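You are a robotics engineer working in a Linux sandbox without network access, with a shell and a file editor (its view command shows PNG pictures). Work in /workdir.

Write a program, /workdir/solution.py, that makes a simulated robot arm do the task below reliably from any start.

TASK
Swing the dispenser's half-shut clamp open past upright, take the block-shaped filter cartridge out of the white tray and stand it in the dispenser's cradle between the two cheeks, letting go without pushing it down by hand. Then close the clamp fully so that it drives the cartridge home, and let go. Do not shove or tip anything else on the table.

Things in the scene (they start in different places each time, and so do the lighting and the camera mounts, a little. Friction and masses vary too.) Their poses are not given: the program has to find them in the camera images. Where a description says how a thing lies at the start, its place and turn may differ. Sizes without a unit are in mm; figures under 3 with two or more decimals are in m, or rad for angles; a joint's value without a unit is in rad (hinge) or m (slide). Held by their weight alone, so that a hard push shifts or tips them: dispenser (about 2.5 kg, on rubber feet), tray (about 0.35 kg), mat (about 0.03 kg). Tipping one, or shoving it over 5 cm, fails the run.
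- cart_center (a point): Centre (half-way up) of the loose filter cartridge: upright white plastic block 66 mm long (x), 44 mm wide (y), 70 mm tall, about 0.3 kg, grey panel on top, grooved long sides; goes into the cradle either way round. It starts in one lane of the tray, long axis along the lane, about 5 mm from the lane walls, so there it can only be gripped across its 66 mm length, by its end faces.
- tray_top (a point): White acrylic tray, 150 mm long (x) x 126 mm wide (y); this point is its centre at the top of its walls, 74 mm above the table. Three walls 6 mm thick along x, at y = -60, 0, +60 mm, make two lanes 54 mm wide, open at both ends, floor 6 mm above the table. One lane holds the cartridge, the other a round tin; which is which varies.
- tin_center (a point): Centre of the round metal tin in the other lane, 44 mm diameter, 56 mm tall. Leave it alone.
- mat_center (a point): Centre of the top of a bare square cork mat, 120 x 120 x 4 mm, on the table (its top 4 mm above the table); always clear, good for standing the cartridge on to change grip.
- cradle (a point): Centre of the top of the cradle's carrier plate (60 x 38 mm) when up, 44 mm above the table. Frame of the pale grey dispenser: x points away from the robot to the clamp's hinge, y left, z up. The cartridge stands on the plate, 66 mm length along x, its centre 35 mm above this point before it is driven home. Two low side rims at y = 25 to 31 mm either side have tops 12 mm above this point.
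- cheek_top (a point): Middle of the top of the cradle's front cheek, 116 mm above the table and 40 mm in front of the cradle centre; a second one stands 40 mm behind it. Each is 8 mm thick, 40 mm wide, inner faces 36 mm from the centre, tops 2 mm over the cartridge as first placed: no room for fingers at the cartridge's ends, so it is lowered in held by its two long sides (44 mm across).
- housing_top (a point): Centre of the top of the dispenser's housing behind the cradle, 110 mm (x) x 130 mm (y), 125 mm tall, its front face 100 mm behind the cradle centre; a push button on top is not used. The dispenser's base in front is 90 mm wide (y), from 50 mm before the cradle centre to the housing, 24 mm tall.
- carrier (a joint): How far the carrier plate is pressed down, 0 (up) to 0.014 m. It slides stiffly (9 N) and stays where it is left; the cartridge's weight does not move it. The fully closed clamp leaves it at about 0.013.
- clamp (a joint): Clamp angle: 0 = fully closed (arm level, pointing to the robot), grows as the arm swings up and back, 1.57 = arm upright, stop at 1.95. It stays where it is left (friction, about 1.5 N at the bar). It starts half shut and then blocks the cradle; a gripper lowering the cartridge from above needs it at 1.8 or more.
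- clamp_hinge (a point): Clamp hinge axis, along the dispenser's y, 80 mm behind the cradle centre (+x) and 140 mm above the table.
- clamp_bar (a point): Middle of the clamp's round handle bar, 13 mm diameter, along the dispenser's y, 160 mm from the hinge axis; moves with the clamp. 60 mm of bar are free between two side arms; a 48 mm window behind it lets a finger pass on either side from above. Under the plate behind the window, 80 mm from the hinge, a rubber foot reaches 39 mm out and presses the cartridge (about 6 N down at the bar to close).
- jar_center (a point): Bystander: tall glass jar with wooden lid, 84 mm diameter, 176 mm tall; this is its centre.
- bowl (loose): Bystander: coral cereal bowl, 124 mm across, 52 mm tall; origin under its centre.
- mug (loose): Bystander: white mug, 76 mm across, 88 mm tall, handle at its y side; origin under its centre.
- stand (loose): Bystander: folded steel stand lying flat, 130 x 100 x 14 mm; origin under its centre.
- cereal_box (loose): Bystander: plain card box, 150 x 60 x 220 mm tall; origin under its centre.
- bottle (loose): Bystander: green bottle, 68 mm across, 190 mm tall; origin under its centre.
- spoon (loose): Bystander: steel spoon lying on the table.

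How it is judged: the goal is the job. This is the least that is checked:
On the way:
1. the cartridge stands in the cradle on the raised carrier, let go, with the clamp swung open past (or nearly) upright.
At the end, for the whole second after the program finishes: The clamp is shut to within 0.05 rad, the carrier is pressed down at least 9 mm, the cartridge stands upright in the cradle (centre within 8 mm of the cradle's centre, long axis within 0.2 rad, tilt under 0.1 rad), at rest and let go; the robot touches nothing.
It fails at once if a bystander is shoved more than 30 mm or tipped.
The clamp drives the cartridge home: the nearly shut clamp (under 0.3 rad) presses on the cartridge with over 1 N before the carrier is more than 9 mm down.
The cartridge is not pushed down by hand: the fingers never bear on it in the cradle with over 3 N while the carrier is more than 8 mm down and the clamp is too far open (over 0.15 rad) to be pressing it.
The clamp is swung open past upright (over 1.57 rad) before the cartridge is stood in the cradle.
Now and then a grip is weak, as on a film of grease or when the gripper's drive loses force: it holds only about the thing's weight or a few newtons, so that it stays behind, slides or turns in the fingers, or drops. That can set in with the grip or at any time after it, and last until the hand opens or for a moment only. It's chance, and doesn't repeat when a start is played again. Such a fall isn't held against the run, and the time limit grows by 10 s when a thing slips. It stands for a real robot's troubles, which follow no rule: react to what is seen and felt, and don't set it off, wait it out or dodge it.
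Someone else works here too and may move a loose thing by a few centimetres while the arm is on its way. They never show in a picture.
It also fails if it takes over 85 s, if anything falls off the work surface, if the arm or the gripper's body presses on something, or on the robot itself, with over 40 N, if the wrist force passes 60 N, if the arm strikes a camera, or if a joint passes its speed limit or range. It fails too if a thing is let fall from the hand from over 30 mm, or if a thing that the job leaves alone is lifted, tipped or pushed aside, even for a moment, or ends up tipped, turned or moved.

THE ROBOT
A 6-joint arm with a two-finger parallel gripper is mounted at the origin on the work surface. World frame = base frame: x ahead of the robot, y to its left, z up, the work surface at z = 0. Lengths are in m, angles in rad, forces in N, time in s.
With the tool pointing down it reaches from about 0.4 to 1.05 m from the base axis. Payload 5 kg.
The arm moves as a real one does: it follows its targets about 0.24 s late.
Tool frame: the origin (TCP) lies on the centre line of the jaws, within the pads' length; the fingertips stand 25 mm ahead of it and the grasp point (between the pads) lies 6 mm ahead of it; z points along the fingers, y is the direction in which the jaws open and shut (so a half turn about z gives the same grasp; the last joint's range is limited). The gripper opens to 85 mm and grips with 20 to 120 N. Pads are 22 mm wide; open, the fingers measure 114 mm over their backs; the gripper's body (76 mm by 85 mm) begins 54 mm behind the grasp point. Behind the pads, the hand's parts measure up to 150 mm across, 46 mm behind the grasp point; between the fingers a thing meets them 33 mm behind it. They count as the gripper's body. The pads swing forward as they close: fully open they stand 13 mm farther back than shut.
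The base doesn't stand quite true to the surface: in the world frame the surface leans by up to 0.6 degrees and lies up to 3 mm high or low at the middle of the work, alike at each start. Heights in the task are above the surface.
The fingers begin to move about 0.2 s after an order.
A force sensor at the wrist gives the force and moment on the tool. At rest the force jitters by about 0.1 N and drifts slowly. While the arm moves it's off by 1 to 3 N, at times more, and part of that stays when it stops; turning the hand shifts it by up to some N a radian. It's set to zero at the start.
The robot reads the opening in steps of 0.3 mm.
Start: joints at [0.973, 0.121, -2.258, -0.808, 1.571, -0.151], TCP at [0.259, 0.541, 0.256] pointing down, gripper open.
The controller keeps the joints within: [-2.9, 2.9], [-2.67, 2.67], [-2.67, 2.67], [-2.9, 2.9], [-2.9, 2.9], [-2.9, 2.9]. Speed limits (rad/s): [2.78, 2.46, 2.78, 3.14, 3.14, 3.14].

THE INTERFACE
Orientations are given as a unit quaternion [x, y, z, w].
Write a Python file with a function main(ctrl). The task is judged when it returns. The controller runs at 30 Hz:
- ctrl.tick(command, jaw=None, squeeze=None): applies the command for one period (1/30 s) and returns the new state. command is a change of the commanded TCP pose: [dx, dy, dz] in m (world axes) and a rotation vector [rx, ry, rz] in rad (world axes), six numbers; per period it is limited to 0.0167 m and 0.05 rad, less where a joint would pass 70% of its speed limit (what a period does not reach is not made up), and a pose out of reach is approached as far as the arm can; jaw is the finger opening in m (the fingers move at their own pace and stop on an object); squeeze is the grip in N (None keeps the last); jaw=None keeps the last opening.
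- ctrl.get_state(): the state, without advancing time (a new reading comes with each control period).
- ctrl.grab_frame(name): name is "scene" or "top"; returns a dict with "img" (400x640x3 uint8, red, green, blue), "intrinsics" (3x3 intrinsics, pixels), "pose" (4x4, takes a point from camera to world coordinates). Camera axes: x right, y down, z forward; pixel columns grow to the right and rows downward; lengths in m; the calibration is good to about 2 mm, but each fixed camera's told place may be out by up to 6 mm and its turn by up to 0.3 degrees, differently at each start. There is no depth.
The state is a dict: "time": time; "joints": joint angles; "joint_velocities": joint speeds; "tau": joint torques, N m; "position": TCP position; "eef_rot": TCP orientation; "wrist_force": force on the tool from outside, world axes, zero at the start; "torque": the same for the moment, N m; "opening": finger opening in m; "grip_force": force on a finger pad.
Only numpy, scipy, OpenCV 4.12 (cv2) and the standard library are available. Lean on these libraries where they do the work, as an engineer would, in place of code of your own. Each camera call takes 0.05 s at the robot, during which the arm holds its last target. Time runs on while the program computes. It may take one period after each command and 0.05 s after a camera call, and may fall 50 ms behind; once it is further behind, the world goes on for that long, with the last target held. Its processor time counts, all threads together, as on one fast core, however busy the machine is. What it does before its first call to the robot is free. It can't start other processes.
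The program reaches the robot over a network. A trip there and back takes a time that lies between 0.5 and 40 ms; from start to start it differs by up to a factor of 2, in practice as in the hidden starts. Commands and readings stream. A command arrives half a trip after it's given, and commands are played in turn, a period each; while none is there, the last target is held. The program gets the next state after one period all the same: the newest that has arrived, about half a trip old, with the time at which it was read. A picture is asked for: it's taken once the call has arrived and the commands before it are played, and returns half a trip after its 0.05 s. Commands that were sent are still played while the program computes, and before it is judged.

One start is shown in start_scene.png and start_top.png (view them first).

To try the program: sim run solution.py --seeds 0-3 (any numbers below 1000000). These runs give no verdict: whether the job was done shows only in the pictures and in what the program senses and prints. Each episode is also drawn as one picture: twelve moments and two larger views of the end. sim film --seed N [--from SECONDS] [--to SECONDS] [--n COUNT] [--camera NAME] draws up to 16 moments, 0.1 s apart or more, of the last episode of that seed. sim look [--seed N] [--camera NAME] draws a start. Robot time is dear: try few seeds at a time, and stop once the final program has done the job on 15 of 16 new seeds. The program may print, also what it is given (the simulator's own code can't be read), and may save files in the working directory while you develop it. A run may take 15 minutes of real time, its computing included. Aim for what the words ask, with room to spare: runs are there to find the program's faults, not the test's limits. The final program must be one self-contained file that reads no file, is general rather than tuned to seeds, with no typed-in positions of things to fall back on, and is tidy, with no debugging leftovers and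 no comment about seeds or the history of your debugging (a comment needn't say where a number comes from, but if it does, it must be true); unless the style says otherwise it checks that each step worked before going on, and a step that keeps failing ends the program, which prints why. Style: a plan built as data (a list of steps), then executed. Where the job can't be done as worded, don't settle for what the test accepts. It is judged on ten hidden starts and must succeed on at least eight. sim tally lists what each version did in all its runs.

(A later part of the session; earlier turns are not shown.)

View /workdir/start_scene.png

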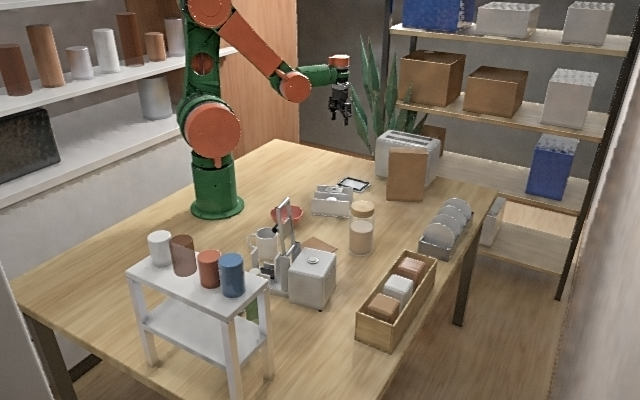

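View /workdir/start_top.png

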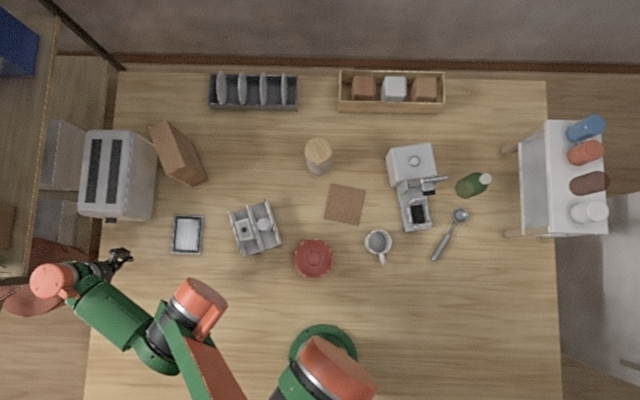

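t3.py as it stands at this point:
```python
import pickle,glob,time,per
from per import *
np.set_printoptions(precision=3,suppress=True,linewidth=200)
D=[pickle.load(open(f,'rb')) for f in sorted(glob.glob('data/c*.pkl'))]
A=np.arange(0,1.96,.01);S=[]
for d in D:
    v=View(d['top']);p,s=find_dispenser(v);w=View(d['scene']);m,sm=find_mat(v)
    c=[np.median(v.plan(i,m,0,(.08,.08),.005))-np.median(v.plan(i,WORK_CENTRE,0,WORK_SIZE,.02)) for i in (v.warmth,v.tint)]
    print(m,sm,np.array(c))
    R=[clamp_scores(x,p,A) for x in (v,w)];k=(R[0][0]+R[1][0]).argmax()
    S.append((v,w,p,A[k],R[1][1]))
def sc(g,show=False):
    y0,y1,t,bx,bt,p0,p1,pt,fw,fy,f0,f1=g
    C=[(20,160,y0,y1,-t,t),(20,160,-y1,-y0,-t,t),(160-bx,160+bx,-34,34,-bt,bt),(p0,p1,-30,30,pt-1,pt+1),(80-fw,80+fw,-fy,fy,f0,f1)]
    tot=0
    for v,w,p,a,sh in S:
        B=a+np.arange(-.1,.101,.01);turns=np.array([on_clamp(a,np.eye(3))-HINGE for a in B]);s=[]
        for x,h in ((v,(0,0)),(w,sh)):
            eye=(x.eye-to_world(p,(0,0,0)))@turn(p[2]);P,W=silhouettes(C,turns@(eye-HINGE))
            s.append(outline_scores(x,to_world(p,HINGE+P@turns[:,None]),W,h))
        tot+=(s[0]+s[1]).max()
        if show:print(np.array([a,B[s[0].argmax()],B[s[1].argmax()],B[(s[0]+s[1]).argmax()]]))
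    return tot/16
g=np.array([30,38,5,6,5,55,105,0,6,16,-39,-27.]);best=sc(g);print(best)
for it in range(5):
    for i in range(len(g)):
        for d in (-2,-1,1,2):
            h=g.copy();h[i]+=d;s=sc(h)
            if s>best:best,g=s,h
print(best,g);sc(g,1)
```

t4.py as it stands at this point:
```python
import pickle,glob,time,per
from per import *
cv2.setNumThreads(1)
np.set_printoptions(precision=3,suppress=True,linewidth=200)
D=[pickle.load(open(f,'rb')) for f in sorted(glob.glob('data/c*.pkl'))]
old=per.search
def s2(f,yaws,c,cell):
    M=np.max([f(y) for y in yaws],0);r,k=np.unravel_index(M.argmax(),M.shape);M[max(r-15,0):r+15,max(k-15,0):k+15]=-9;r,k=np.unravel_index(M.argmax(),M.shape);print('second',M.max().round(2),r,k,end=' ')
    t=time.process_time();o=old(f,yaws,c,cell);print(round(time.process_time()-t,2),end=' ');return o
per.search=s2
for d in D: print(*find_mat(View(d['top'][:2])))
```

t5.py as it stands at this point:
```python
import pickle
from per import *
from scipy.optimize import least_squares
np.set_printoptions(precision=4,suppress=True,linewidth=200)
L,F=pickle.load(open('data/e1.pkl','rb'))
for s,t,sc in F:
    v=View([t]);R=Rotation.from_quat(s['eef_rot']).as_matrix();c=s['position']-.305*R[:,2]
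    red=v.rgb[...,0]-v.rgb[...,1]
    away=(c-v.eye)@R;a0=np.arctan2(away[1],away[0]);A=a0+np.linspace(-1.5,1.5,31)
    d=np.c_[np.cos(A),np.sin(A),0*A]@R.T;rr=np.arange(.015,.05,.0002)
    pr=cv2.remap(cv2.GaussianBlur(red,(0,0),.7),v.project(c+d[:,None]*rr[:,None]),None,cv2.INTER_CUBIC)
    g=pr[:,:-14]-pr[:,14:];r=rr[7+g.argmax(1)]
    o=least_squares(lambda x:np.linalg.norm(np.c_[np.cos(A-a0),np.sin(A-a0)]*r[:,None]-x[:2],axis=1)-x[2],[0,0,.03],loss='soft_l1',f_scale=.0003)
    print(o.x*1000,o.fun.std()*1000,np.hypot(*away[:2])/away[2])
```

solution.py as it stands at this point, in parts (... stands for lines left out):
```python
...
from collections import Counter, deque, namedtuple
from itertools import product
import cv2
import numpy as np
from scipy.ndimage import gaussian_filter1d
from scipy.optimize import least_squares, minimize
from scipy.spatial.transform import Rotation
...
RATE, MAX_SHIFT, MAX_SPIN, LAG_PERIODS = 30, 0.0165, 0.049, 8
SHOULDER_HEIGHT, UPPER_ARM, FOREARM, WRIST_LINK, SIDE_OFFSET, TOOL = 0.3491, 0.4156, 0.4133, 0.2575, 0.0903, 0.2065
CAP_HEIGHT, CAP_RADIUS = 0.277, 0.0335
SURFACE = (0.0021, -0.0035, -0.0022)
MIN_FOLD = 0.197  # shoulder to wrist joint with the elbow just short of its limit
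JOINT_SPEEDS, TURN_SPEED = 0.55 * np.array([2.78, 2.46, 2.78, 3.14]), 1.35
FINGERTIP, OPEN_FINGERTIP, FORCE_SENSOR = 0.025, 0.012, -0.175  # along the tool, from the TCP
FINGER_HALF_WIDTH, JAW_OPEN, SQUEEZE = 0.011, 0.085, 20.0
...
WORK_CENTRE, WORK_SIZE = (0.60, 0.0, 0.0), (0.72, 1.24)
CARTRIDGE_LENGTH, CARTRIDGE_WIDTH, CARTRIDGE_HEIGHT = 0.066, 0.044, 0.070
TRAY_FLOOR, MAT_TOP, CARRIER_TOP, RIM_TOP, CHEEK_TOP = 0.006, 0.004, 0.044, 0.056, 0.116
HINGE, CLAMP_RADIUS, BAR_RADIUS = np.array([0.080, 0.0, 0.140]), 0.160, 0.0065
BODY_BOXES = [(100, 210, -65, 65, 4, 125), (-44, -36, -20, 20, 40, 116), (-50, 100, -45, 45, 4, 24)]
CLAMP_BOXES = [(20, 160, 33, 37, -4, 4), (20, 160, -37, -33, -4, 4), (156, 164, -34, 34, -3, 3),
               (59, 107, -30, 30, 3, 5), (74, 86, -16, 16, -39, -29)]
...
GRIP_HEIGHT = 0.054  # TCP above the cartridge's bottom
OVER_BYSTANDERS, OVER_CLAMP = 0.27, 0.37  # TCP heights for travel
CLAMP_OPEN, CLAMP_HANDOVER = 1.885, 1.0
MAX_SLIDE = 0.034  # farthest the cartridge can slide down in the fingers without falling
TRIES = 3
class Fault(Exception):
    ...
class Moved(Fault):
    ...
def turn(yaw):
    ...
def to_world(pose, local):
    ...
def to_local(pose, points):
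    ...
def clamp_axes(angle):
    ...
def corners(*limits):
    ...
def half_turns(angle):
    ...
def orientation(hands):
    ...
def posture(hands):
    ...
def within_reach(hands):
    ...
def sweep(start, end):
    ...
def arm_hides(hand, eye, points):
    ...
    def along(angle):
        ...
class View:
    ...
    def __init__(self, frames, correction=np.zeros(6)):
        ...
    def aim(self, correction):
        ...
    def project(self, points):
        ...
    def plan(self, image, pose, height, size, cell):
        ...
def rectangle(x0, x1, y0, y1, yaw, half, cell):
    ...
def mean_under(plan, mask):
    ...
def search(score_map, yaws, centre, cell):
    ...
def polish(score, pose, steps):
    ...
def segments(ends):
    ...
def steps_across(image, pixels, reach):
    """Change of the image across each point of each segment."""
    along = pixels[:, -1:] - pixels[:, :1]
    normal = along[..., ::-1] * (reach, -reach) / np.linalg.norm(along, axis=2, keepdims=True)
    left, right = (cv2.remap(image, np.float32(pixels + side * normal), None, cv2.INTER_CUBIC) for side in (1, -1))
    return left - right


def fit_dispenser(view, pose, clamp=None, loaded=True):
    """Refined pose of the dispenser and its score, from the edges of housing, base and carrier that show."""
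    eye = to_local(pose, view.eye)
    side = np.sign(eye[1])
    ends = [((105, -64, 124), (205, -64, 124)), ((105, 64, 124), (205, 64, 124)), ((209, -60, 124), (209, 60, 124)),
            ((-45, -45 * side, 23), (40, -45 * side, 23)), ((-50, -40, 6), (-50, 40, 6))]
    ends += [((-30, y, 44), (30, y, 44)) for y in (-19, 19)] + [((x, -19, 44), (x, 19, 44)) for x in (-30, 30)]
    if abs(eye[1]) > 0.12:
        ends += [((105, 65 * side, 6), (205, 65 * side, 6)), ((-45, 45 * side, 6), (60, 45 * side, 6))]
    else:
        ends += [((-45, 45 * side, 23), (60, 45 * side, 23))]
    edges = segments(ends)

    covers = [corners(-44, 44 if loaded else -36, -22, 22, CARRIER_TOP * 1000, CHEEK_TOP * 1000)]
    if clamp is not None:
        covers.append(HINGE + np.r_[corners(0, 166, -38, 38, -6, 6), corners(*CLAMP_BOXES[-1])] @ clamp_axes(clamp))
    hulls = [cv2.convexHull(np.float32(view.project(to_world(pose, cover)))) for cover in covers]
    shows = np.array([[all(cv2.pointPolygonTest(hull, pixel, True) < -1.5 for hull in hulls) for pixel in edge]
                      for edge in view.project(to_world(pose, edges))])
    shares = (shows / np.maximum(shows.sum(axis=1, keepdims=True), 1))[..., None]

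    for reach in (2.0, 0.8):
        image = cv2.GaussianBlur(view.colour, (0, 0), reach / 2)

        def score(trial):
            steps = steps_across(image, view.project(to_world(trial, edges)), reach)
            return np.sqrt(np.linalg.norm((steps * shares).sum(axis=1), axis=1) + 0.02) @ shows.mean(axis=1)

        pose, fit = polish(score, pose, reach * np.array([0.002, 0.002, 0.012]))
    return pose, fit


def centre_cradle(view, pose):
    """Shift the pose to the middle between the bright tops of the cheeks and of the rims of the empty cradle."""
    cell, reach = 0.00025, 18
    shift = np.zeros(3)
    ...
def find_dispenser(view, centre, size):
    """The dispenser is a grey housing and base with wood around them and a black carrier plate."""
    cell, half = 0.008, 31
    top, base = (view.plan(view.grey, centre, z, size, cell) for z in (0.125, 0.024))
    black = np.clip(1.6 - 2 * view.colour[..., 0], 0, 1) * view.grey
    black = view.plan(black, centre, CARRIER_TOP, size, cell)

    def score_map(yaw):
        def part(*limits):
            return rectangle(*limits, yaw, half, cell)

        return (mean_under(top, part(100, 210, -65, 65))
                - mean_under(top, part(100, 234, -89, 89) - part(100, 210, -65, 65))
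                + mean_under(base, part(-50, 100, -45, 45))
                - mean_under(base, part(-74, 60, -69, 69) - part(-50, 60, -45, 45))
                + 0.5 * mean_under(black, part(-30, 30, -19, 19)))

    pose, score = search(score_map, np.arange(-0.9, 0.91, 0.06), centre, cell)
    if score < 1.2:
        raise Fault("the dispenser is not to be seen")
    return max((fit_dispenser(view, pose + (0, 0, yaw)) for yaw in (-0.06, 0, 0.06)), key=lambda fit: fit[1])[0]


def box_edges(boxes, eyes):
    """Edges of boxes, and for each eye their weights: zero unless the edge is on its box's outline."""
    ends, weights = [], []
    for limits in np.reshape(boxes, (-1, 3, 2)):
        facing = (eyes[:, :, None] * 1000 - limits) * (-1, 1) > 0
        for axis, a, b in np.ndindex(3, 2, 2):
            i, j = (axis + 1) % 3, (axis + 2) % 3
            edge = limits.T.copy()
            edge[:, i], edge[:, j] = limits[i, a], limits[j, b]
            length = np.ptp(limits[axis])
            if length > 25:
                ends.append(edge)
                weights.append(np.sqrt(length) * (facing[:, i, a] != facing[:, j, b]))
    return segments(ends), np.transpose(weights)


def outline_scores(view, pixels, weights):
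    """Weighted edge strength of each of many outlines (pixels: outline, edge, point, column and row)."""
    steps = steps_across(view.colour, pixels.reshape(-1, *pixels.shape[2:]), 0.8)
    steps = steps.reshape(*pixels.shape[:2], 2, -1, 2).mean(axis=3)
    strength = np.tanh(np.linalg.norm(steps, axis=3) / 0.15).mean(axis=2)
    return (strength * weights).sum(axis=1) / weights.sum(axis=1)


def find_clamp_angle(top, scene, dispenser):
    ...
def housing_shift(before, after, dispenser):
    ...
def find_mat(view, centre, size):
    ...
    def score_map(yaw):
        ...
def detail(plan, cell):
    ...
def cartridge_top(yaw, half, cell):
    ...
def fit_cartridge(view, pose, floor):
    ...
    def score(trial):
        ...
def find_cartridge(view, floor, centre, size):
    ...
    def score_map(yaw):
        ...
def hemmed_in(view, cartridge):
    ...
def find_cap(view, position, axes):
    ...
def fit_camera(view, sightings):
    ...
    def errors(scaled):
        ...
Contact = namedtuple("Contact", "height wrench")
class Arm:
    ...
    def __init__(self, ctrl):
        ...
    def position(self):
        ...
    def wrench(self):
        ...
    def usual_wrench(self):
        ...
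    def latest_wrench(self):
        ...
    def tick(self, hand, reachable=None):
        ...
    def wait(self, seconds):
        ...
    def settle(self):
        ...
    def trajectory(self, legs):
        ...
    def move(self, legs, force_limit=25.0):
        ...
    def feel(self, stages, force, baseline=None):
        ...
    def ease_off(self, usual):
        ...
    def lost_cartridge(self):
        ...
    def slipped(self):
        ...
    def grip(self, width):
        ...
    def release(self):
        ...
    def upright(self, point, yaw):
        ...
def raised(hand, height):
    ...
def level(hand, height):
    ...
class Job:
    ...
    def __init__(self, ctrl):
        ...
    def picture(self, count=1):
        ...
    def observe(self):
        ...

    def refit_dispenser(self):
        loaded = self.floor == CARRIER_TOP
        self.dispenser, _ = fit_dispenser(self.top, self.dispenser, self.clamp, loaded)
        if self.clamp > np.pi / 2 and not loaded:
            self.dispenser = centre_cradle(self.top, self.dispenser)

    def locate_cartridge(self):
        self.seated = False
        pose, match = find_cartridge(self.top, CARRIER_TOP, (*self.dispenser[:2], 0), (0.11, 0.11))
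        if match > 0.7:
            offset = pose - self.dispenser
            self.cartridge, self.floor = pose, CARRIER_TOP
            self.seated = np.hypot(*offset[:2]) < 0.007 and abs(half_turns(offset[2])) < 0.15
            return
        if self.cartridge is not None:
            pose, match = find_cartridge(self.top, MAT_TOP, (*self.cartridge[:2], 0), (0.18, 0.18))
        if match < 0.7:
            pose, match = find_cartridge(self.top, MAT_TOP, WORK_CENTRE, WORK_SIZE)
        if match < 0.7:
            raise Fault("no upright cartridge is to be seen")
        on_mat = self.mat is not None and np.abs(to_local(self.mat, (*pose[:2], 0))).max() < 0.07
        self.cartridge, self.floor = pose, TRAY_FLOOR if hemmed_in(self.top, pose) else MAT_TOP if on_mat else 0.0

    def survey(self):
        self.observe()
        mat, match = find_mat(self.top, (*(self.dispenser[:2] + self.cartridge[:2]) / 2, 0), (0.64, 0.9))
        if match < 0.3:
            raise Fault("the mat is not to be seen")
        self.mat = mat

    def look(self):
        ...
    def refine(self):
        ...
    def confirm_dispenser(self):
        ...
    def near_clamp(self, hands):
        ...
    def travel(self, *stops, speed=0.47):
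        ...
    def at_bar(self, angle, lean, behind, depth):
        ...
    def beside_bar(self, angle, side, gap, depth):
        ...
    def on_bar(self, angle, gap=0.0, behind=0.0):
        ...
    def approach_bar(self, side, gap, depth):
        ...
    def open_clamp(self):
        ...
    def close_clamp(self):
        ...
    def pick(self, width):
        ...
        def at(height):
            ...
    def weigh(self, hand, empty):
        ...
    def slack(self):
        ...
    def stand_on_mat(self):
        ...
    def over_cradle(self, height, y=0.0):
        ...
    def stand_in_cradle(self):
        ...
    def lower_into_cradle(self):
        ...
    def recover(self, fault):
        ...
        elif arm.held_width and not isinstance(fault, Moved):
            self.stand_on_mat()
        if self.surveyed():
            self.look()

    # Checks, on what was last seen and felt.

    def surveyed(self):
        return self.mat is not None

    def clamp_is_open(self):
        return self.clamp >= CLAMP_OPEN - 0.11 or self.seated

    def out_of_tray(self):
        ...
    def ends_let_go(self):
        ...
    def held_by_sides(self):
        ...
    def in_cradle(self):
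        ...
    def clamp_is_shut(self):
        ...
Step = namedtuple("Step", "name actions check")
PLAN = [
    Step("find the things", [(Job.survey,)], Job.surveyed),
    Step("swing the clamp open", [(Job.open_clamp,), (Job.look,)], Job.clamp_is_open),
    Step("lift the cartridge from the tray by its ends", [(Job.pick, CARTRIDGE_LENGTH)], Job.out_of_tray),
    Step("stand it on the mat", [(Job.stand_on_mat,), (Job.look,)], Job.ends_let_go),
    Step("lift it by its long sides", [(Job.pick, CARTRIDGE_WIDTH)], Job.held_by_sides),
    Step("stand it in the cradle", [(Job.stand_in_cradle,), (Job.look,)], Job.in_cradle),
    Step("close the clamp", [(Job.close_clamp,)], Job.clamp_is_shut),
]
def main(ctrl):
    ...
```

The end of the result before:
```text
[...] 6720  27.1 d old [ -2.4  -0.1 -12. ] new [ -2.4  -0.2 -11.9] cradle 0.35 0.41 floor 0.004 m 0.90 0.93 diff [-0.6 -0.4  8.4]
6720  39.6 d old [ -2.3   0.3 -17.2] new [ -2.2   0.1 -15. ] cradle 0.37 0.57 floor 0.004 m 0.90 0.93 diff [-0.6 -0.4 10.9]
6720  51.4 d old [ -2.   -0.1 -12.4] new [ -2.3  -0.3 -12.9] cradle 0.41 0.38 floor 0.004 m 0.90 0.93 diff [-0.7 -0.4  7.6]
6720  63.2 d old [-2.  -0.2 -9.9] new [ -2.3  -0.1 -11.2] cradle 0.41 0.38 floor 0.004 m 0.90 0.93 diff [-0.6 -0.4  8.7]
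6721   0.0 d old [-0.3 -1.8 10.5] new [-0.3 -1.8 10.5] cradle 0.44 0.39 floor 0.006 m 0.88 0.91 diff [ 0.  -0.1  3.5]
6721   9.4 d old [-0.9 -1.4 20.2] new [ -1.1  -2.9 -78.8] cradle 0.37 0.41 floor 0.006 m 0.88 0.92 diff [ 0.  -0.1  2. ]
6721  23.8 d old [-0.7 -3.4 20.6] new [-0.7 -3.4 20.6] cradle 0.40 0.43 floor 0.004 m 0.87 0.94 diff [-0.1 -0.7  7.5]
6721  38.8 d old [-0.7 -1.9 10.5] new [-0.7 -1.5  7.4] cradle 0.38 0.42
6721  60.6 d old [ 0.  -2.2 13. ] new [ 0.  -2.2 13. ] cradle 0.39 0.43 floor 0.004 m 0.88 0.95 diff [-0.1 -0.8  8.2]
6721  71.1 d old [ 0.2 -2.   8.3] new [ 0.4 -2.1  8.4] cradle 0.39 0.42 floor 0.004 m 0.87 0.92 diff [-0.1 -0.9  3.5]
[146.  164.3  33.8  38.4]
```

```bash
cd /workdir && cat > t3.py <<'E'
import pickle,glob,numpy as np,cv2
import solution as S, v11 as O
np.set_printoptions(precision=1,suppress=True,linewidth=200)
def get(key,t):
    L,F,E=pickle.load(open(glob.glob('data/r*%s.pkl'%key)[0],'rb'))
    e=min([e for e in E if len(e)==6],key=lambda e:abs(e[0]-t))
    f=[f for f in F if f[0]=='top' and -.01<f[2]['time']-e[0]<.7][:2]
    return S.View([x[1] for x in f],e[5]),e
ims=[]
for key,t,w in (('6720',0,0),('4436',5.5,0),('4436',29,0),('8434',0,1)):
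    v,e=get(key,t);k=5
    x0,y0=(v.project(S.to_world(e[3],(0,0,.07)) if w else S.to_world(e[1],(.08,0,.08)))-(45,60)).astype(int)
    im=cv2.resize(np.uint8(v.rgb[y0:y0+120,x0:x0+90,::-1]),None,fx=k,fy=k,interpolation=cv2.INTER_CUBIC)
    if not w:
      for pose,c in ((e[1],(0,0,255)),(S.find_dispenser(v,(*e[1][:2],0),(.6,.46)),(255,0,0))):
        for b in S.BODY_BOXES:
          for p in v.project(S.to_world(pose,S.corners(*b))): cv2.circle(im,tuple(np.int32((p-(x0,y0)+.5)*k)),2,c,-1)
    ims.append(im)
cv2.imwrite('a.png',np.hstack(ims))
for fn in sorted(glob.glob('data/r*'))[-20:]:
    L,F,E=pickle.load(open(fn,'rb'))
    rel=[b for a,b in zip(L,L[1:]) if a['grip_force']>5 and b['grip_force']<5 and .06<a['opening']<.07]
    for i,e in enumerate(E):
        if len(e)==6 and e[4]==.004 and i+1<len(E):
            r=[x for x in rel if x['time']<e[0]][-1]
            f=[f for f in F if f[0]=='top' and -.01<f[2]['time']-e[0]<.7][:2]
            v=S.View([x[1] for x in f],E[i+1][5])
            print(fn[-8:-4],*[(M.fit_cartridge(v,e[3],.004)[0][:2]-r['position'][:2])@S.turn(e[1][2])[:2,:2]*1000 for M in (O,S)]);break
E
python3 t3.py
```

View /workdir/a.png

```text
7757 [1.1 1. ] [0.5 0.2]
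7750 [ 0.  -0.4] [ 0.9 -0.7]
7748 [ 0.5 -0.2] [ 0.4 -0.5]
7752 [ 0.1 -1.4] [ 0.3 -1.9]
2530 [ 1.8 -0.9] [ 1.5 -1.6]
2525 [1.1 0.1] [ 0.4 -0.7]
2521 [-0.3  0. ] [ 0.  -0.3]
8431 [ 1.6 -0.7] [ 2.4 -1.2]
8434 [1.4 0.5] [ 0.8 -0.1]
8433 [1.2 0.7] [0.7 0.4]
8430 [1.7 0. ] [ 1.2 -0.1]
3722 [-0.5 -1.2] [-0.  -1.9]
3725 [1.2 1.1] [0.5 1.2]
4001 [-0.1  1.1] [0.4 0.4]
4436 [-1.4  1.2] [-1.2  0.5]
6719 [-4.4 -0.2] [-4.3 -0.8]
6720 [2.1 1. ] [1.5 0.7]
6721 [-1.7  1.9] [-1.8  1.2]
```

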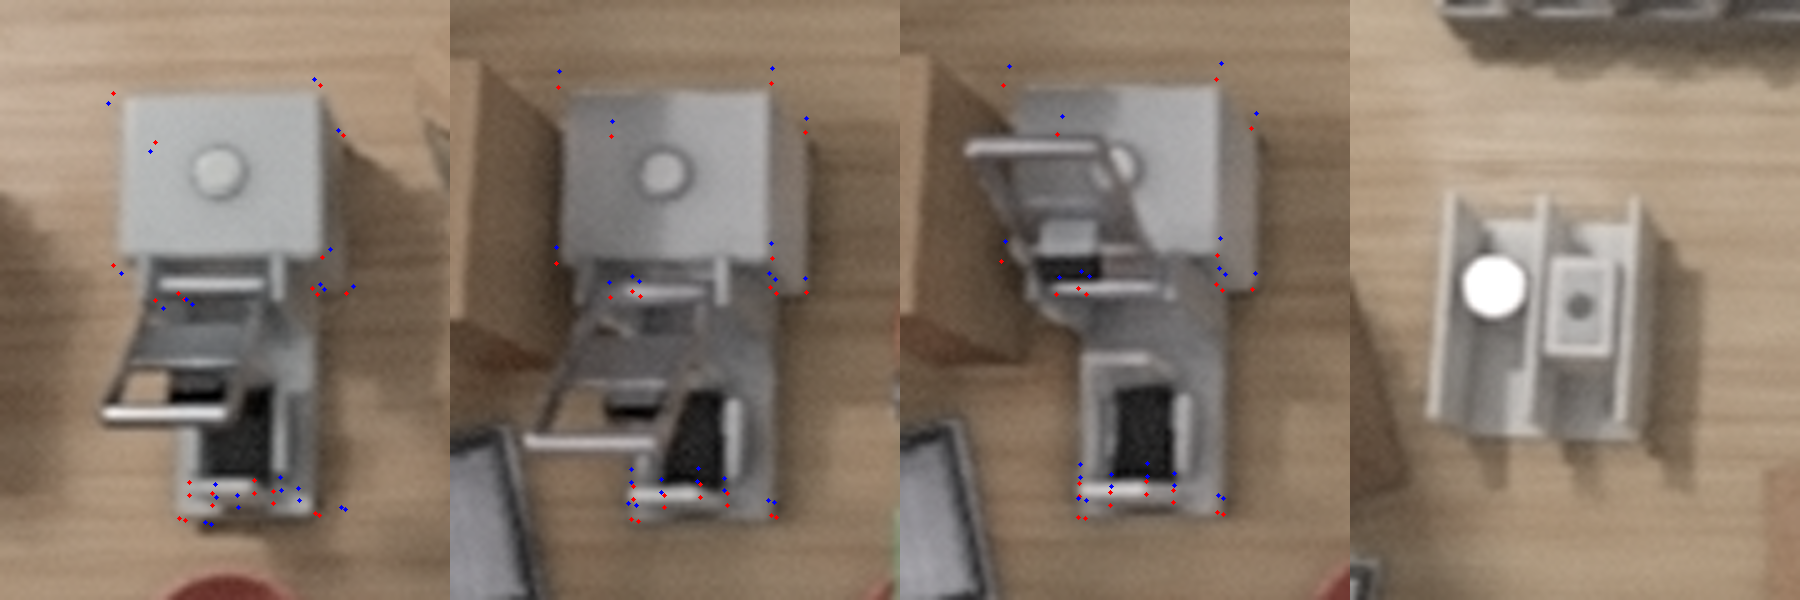

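```bash
cd /workdir && python3 - <<'E'
s=open('solution.py').read()
def rep(a,b):
    global s
    assert s.count(a)==1,a
    s=s.replace(a,b)
rep('''    """Refined pose of the dispenser and its score, from the edges of housing, base and carrier that show."""''',
'''    """Refine the dispenser's pose on those edges of housing, base and carrier that show from above."""''')
rep('''        pose, fit = polish(score, pose, reach * np.array([0.002, 0.002, 0.012]))
    return pose, fit
''','''        pose, _ = polish(score, pose, reach * np.array([0.002, 0.002, 0.012]))
    return pose
''')
rep('''    return max((fit_dispenser(view, pose + (0, 0, yaw)) for yaw in (-0.06, 0, 0.06)), key=lambda fit: fit[1])[0]
''','''    return fit_dispenser(view, fit_silhouette(view, pose))
''')
rep('''        self.dispenser, _ = fit_dispenser(self.top''','''        self.dispenser = fit_dispenser(self.top''')
rep('''def fit_dispenser(view''','''def fit_silhouette(view, pose):
    """Roughly refine the dispenser's pose on its grey outline against the wood, which no inner edge resembles."""
    edges, (weights,) = box_edges(BODY_BOXES[::2], to_local(pose, [view.eye]))
    grey = cv2.GaussianBlur(view.grey, (0, 0), 2.0)

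    def score(trial):
        return np.abs(steps_across(grey, view.project(to_world(trial, edges)), 2.0).mean(axis=1)) @ weights

    return polish(score, pose, np.array([0.006, 0.006, 0.04]))[0]


def fit_dispenser(view''')
a=s.index('def box_edges');b=s.index('def outline_scores')
blk=s[a:b];s=s[:a]+s[b:];rep('def fit_silhouette',blk+'def fit_silhouette')
a=s.index('    def locate_cartridge');b=s.index('    def survey')
s=s[:a]+'''    def locate_cartridge(self):
        """Look for the cartridge around its last place, then on the whole table, and note what it stands on."""
        self.seated, match = False, 0.0
        if self.cartridge is not None and np.linalg.norm(self.cartridge[:2] - self.dispenser[:2]) < 0.07:
            pose, match = find_cartridge(self.top, CARRIER_TOP, (*self.dispenser[:2], 0), (0.11, 0.11))
            if match >= MIN_MATCH:
                offset = pose - self.dispenser
                self.cartridge, self.floor = pose, CARRIER_TOP
                self.seated = np.hypot(*offset[:2]) < 0.007 and abs(half_turns(offset[2])) < 0.15
                return
        elif self.cartridge is not None:
            pose, match = find_cartridge(self.top, MAT_TOP, (*self.cartridge[:2], 0), (0.18, 0.18))
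        if match < MIN_MATCH:
            pose, match = find_cartridge(self.top, MAT_TOP, WORK_CENTRE, WORK_SIZE)
        if match < MIN_MATCH:
            raise Fault("no upright cartridge is to be seen")
        on_mat = self.mat is not None and np.abs(to_local(self.mat, (*pose[:2], 0))).max() < 0.07
        self.cartridge, self.floor = pose, TRAY_FLOOR if hemmed_in(self.top, pose) else MAT_TOP if on_mat else 0.0

'''+s[b:]
rep('''TRIES = 3
''','''MIN_MATCH = 0.67  # of the cartridge's top with its template
TRIES = 3
''')
open('solution.py','w').write(s)
E
cat > t4.py <<'E'
import pickle,glob,numpy as np,time,cv2
import solution as N
cv2.setNumThreads(1)
np.set_printoptions(precision=1,suppress=True,linewidth=200)
rng=np.random.default_rng(0);R=[];Q=[];P=[]
for fn in sorted(glob.glob('data/r*'))[-28:]:
    L,F,E=pickle.load(open(fn,'rb'))
    for e in [e for e in E if len(e)==6]:
        f=[f for f in F if f[0]=='top' and -.01<f[2]['time']-e[0]<.7][:2]
        if not f: continue
        v=N.View([x[1] for x in f],e[5])
        b=N.find_dispenser(v,(*e[1][:2],0),(.6,.46));d=(b-e[1])*1000;R.append(d)
        Q.append((N.fit_silhouette(v,e[1])-e[1])*1000)
        bad=0
        for k in range(4):
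            c=N.fit_dispenser(v,N.fit_silhouette(v,b+rng.uniform(-1,1,3)*(.012,.012,.09)));bad+=np.any(np.abs(c-b)>(.002,.002,.015))
        P.append(bad)
        if np.any(np.abs(d)>(3,3,25)) or bad: print(fn[-8:-4],'%.1f'%e[0],d,Q[-1],bad)
print(len(R),np.mean(R,0),np.std(R,0),np.mean(Q,0),np.std(Q,0),sum(P))
E
python3 t4.py
```

```text
0177 33.4 [  1.  -11.4  77.2] [ 0.4 -0.6 22. ] 0
0177 61.7 [-9.9 -4.2 11.4] [-8.   1.3 14.1] 0
0177 64.4 [-8.8 -3.   3.8] [-8.8 -6.4 55.6] 0
0176 10.4 [  0.1   3.8 -20.4] [-1.9  1.7 28.3] 0
0176 13.7 [ -0.    4.2 -21.2] [-1.3  1.5 33.8] 0
0176 26.1 [  0.    4.  -22.2] [-1.2  1.2 45.7] 0
0176 29.6 [ -0.2   4.  -21.8] [-1.7  1.6 39.2] 0
0176 34.7 [  0.1   3.6 -15. ] [-1.5  2.1 25.3] 0
0176 62.4 [-2.4 -6.  36.8] [-3.8 -7.8 75.1] 0
0176 65.2 [-2.1 -6.5 40.2] [-3.8 -8.3 77.2] 0
0176 70.4 [-3.1 -7.7 45.2] [-3.9 -9.6 85.1] 0
0176 73.1 [-1.3 -7.7 44.2] [-4.1 -9.8 83.9] 0
0176 84.0 [-3.1 -0.4  5.5] [-3.2 -4.2 71.1] 0
0176 89.4 [-2.5 -0.2  0.4] [-6.7 -2.1 47.7] 1
0176 92.3 [-6.6 -0.1 -2. ] [-9.4 -2.2 45.4] 0
6877 6.4 [ -1.1   3.9 -23.5] [-1.6  2.2 13.2] 0
6877 16.3 [ -1.2   4.1 -31.4] [-2.8  0.9 45.4] 0
6877 33.5 [ -2.    4.  -32.3] [-2.9  1.2 59.2] 0
1312 60.3 [-3.5 -0.8  9.5] [-4.  -1.1 -0.2] 0
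7748 6.4 [ -0.2   4.1 -25.4] [-1.2  2.4 11. ] 0
7748 16.4 [ -1.8   2.5 -33. ] [-3.4 -1.  46. ] 0
7748 32.8 [ -1.7   2.6 -34. ] [-2.7 -0.5 61.7] 0
2530 0.0 [ -4.9   1.9 -12.1] [-1.9  2.6 -1.2] 0
2530 48.6 [ 8.1 -1.  -5.4] [ 2.1  0.9 44.8] 3
4436 5.5 [10.   1.5 -7.5] [-2.5  1.3  6.6] 0
4436 14.2 [-0.9 -1.1 -9.6] [-1.3 -1.3 18.1] 2
4436 29.2 [ -0.8  -0.8 -12.9] [-1.1 -0.8  5.3] 2
4436 49.5 [ 0.1 -0.1 -1.3] [ 1.2  0.8 25.8] 1
6721 9.4 [ -1.   -3.2 -76.1] [  -3.    -1.2 -113.7] 0
6721 23.8 [-0.9 -3.5 22.2] [ -1.9  -1.6 -26.5] 0
142 [-0.8 -0.3 -1.4] [ 1.9  2.2 16.3] [-1.2 -0.4 13.8] [ 1.8  2.  27.8] 9
```

```bash
cd /workdir && cat > t5.py <<'E'
import pickle,glob,numpy as np,time,cv2
import solution as N
cv2.setNumThreads(1)
np.set_printoptions(precision=1,suppress=True,linewidth=200)
rng=np.random.default_rng(0);A=[];B=[];bad=np.zeros(2)
def fin(v,p,cl,ld):
    p=N.fit_dispenser(v,p,cl,ld)
    return N.centre_cradle(v,p) if cl>1.57 and not ld else p
for fn in sorted(glob.glob('data/r*'))[-24:]:
    L,F,E=pickle.load(open(fn,'rb'))
    for e in [e for e in E if len(e)==6]:
        f=[f for f in F if f[0]=='top' and -.01<f[2]['time']-e[0]<.7][:2]
        if not f: continue
        v=N.View([x[1] for x in f],e[5]);ld=e[4]==.044
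        for k in range(4):
            s=N.fit_silhouette(v,e[1]+rng.uniform(-1,1,3)*(.01,.01,.07))
            a=(fin(v,N.fit_dispenser(v,s),e[2],ld)-e[1])*1000;b=(fin(v,s,e[2],ld)-e[1])*1000
            A.append(a);B.append(b);o=[np.any(np.abs(d)>(2,2,20)) for d in (a,b)];bad+=o
            if any(o): print(fn[-8:-4],'%.1f'%e[0],a,b)
print(len(A),np.std(A,0),np.std(B,0),bad)
E
python3 t5.py
```

```text
1312 60.3 [-2.3  0.5  1.3] [-2.2  0.4  0.1]
1312 60.3 [-2.3  0.5  1. ] [-2.2  0.5  0. ]
1312 60.3 [-2.2  0.4  1. ] [-2.2  0.5  1.1]
1312 60.3 [-2.3  0.4  0.3] [-2.2  0.4  1.1]
6721 9.4 [  0.  -0. -92.] [ -0.   -0.1 -91.4]
6721 9.4 [ -0.2  -0.1 -91.1] [ -0.   -0.1 -91.6]
6721 9.4 [ -0.1  -0.2 -91.5] [ -0.1  -0.2 -92.2]
6721 9.4 [  0.   -0.2 -90.9] [ -0.2  -0.1 -91.5]
416 [0.5 0.2 9. ] [0.5 0.2 9. ] [8. 8.]
```

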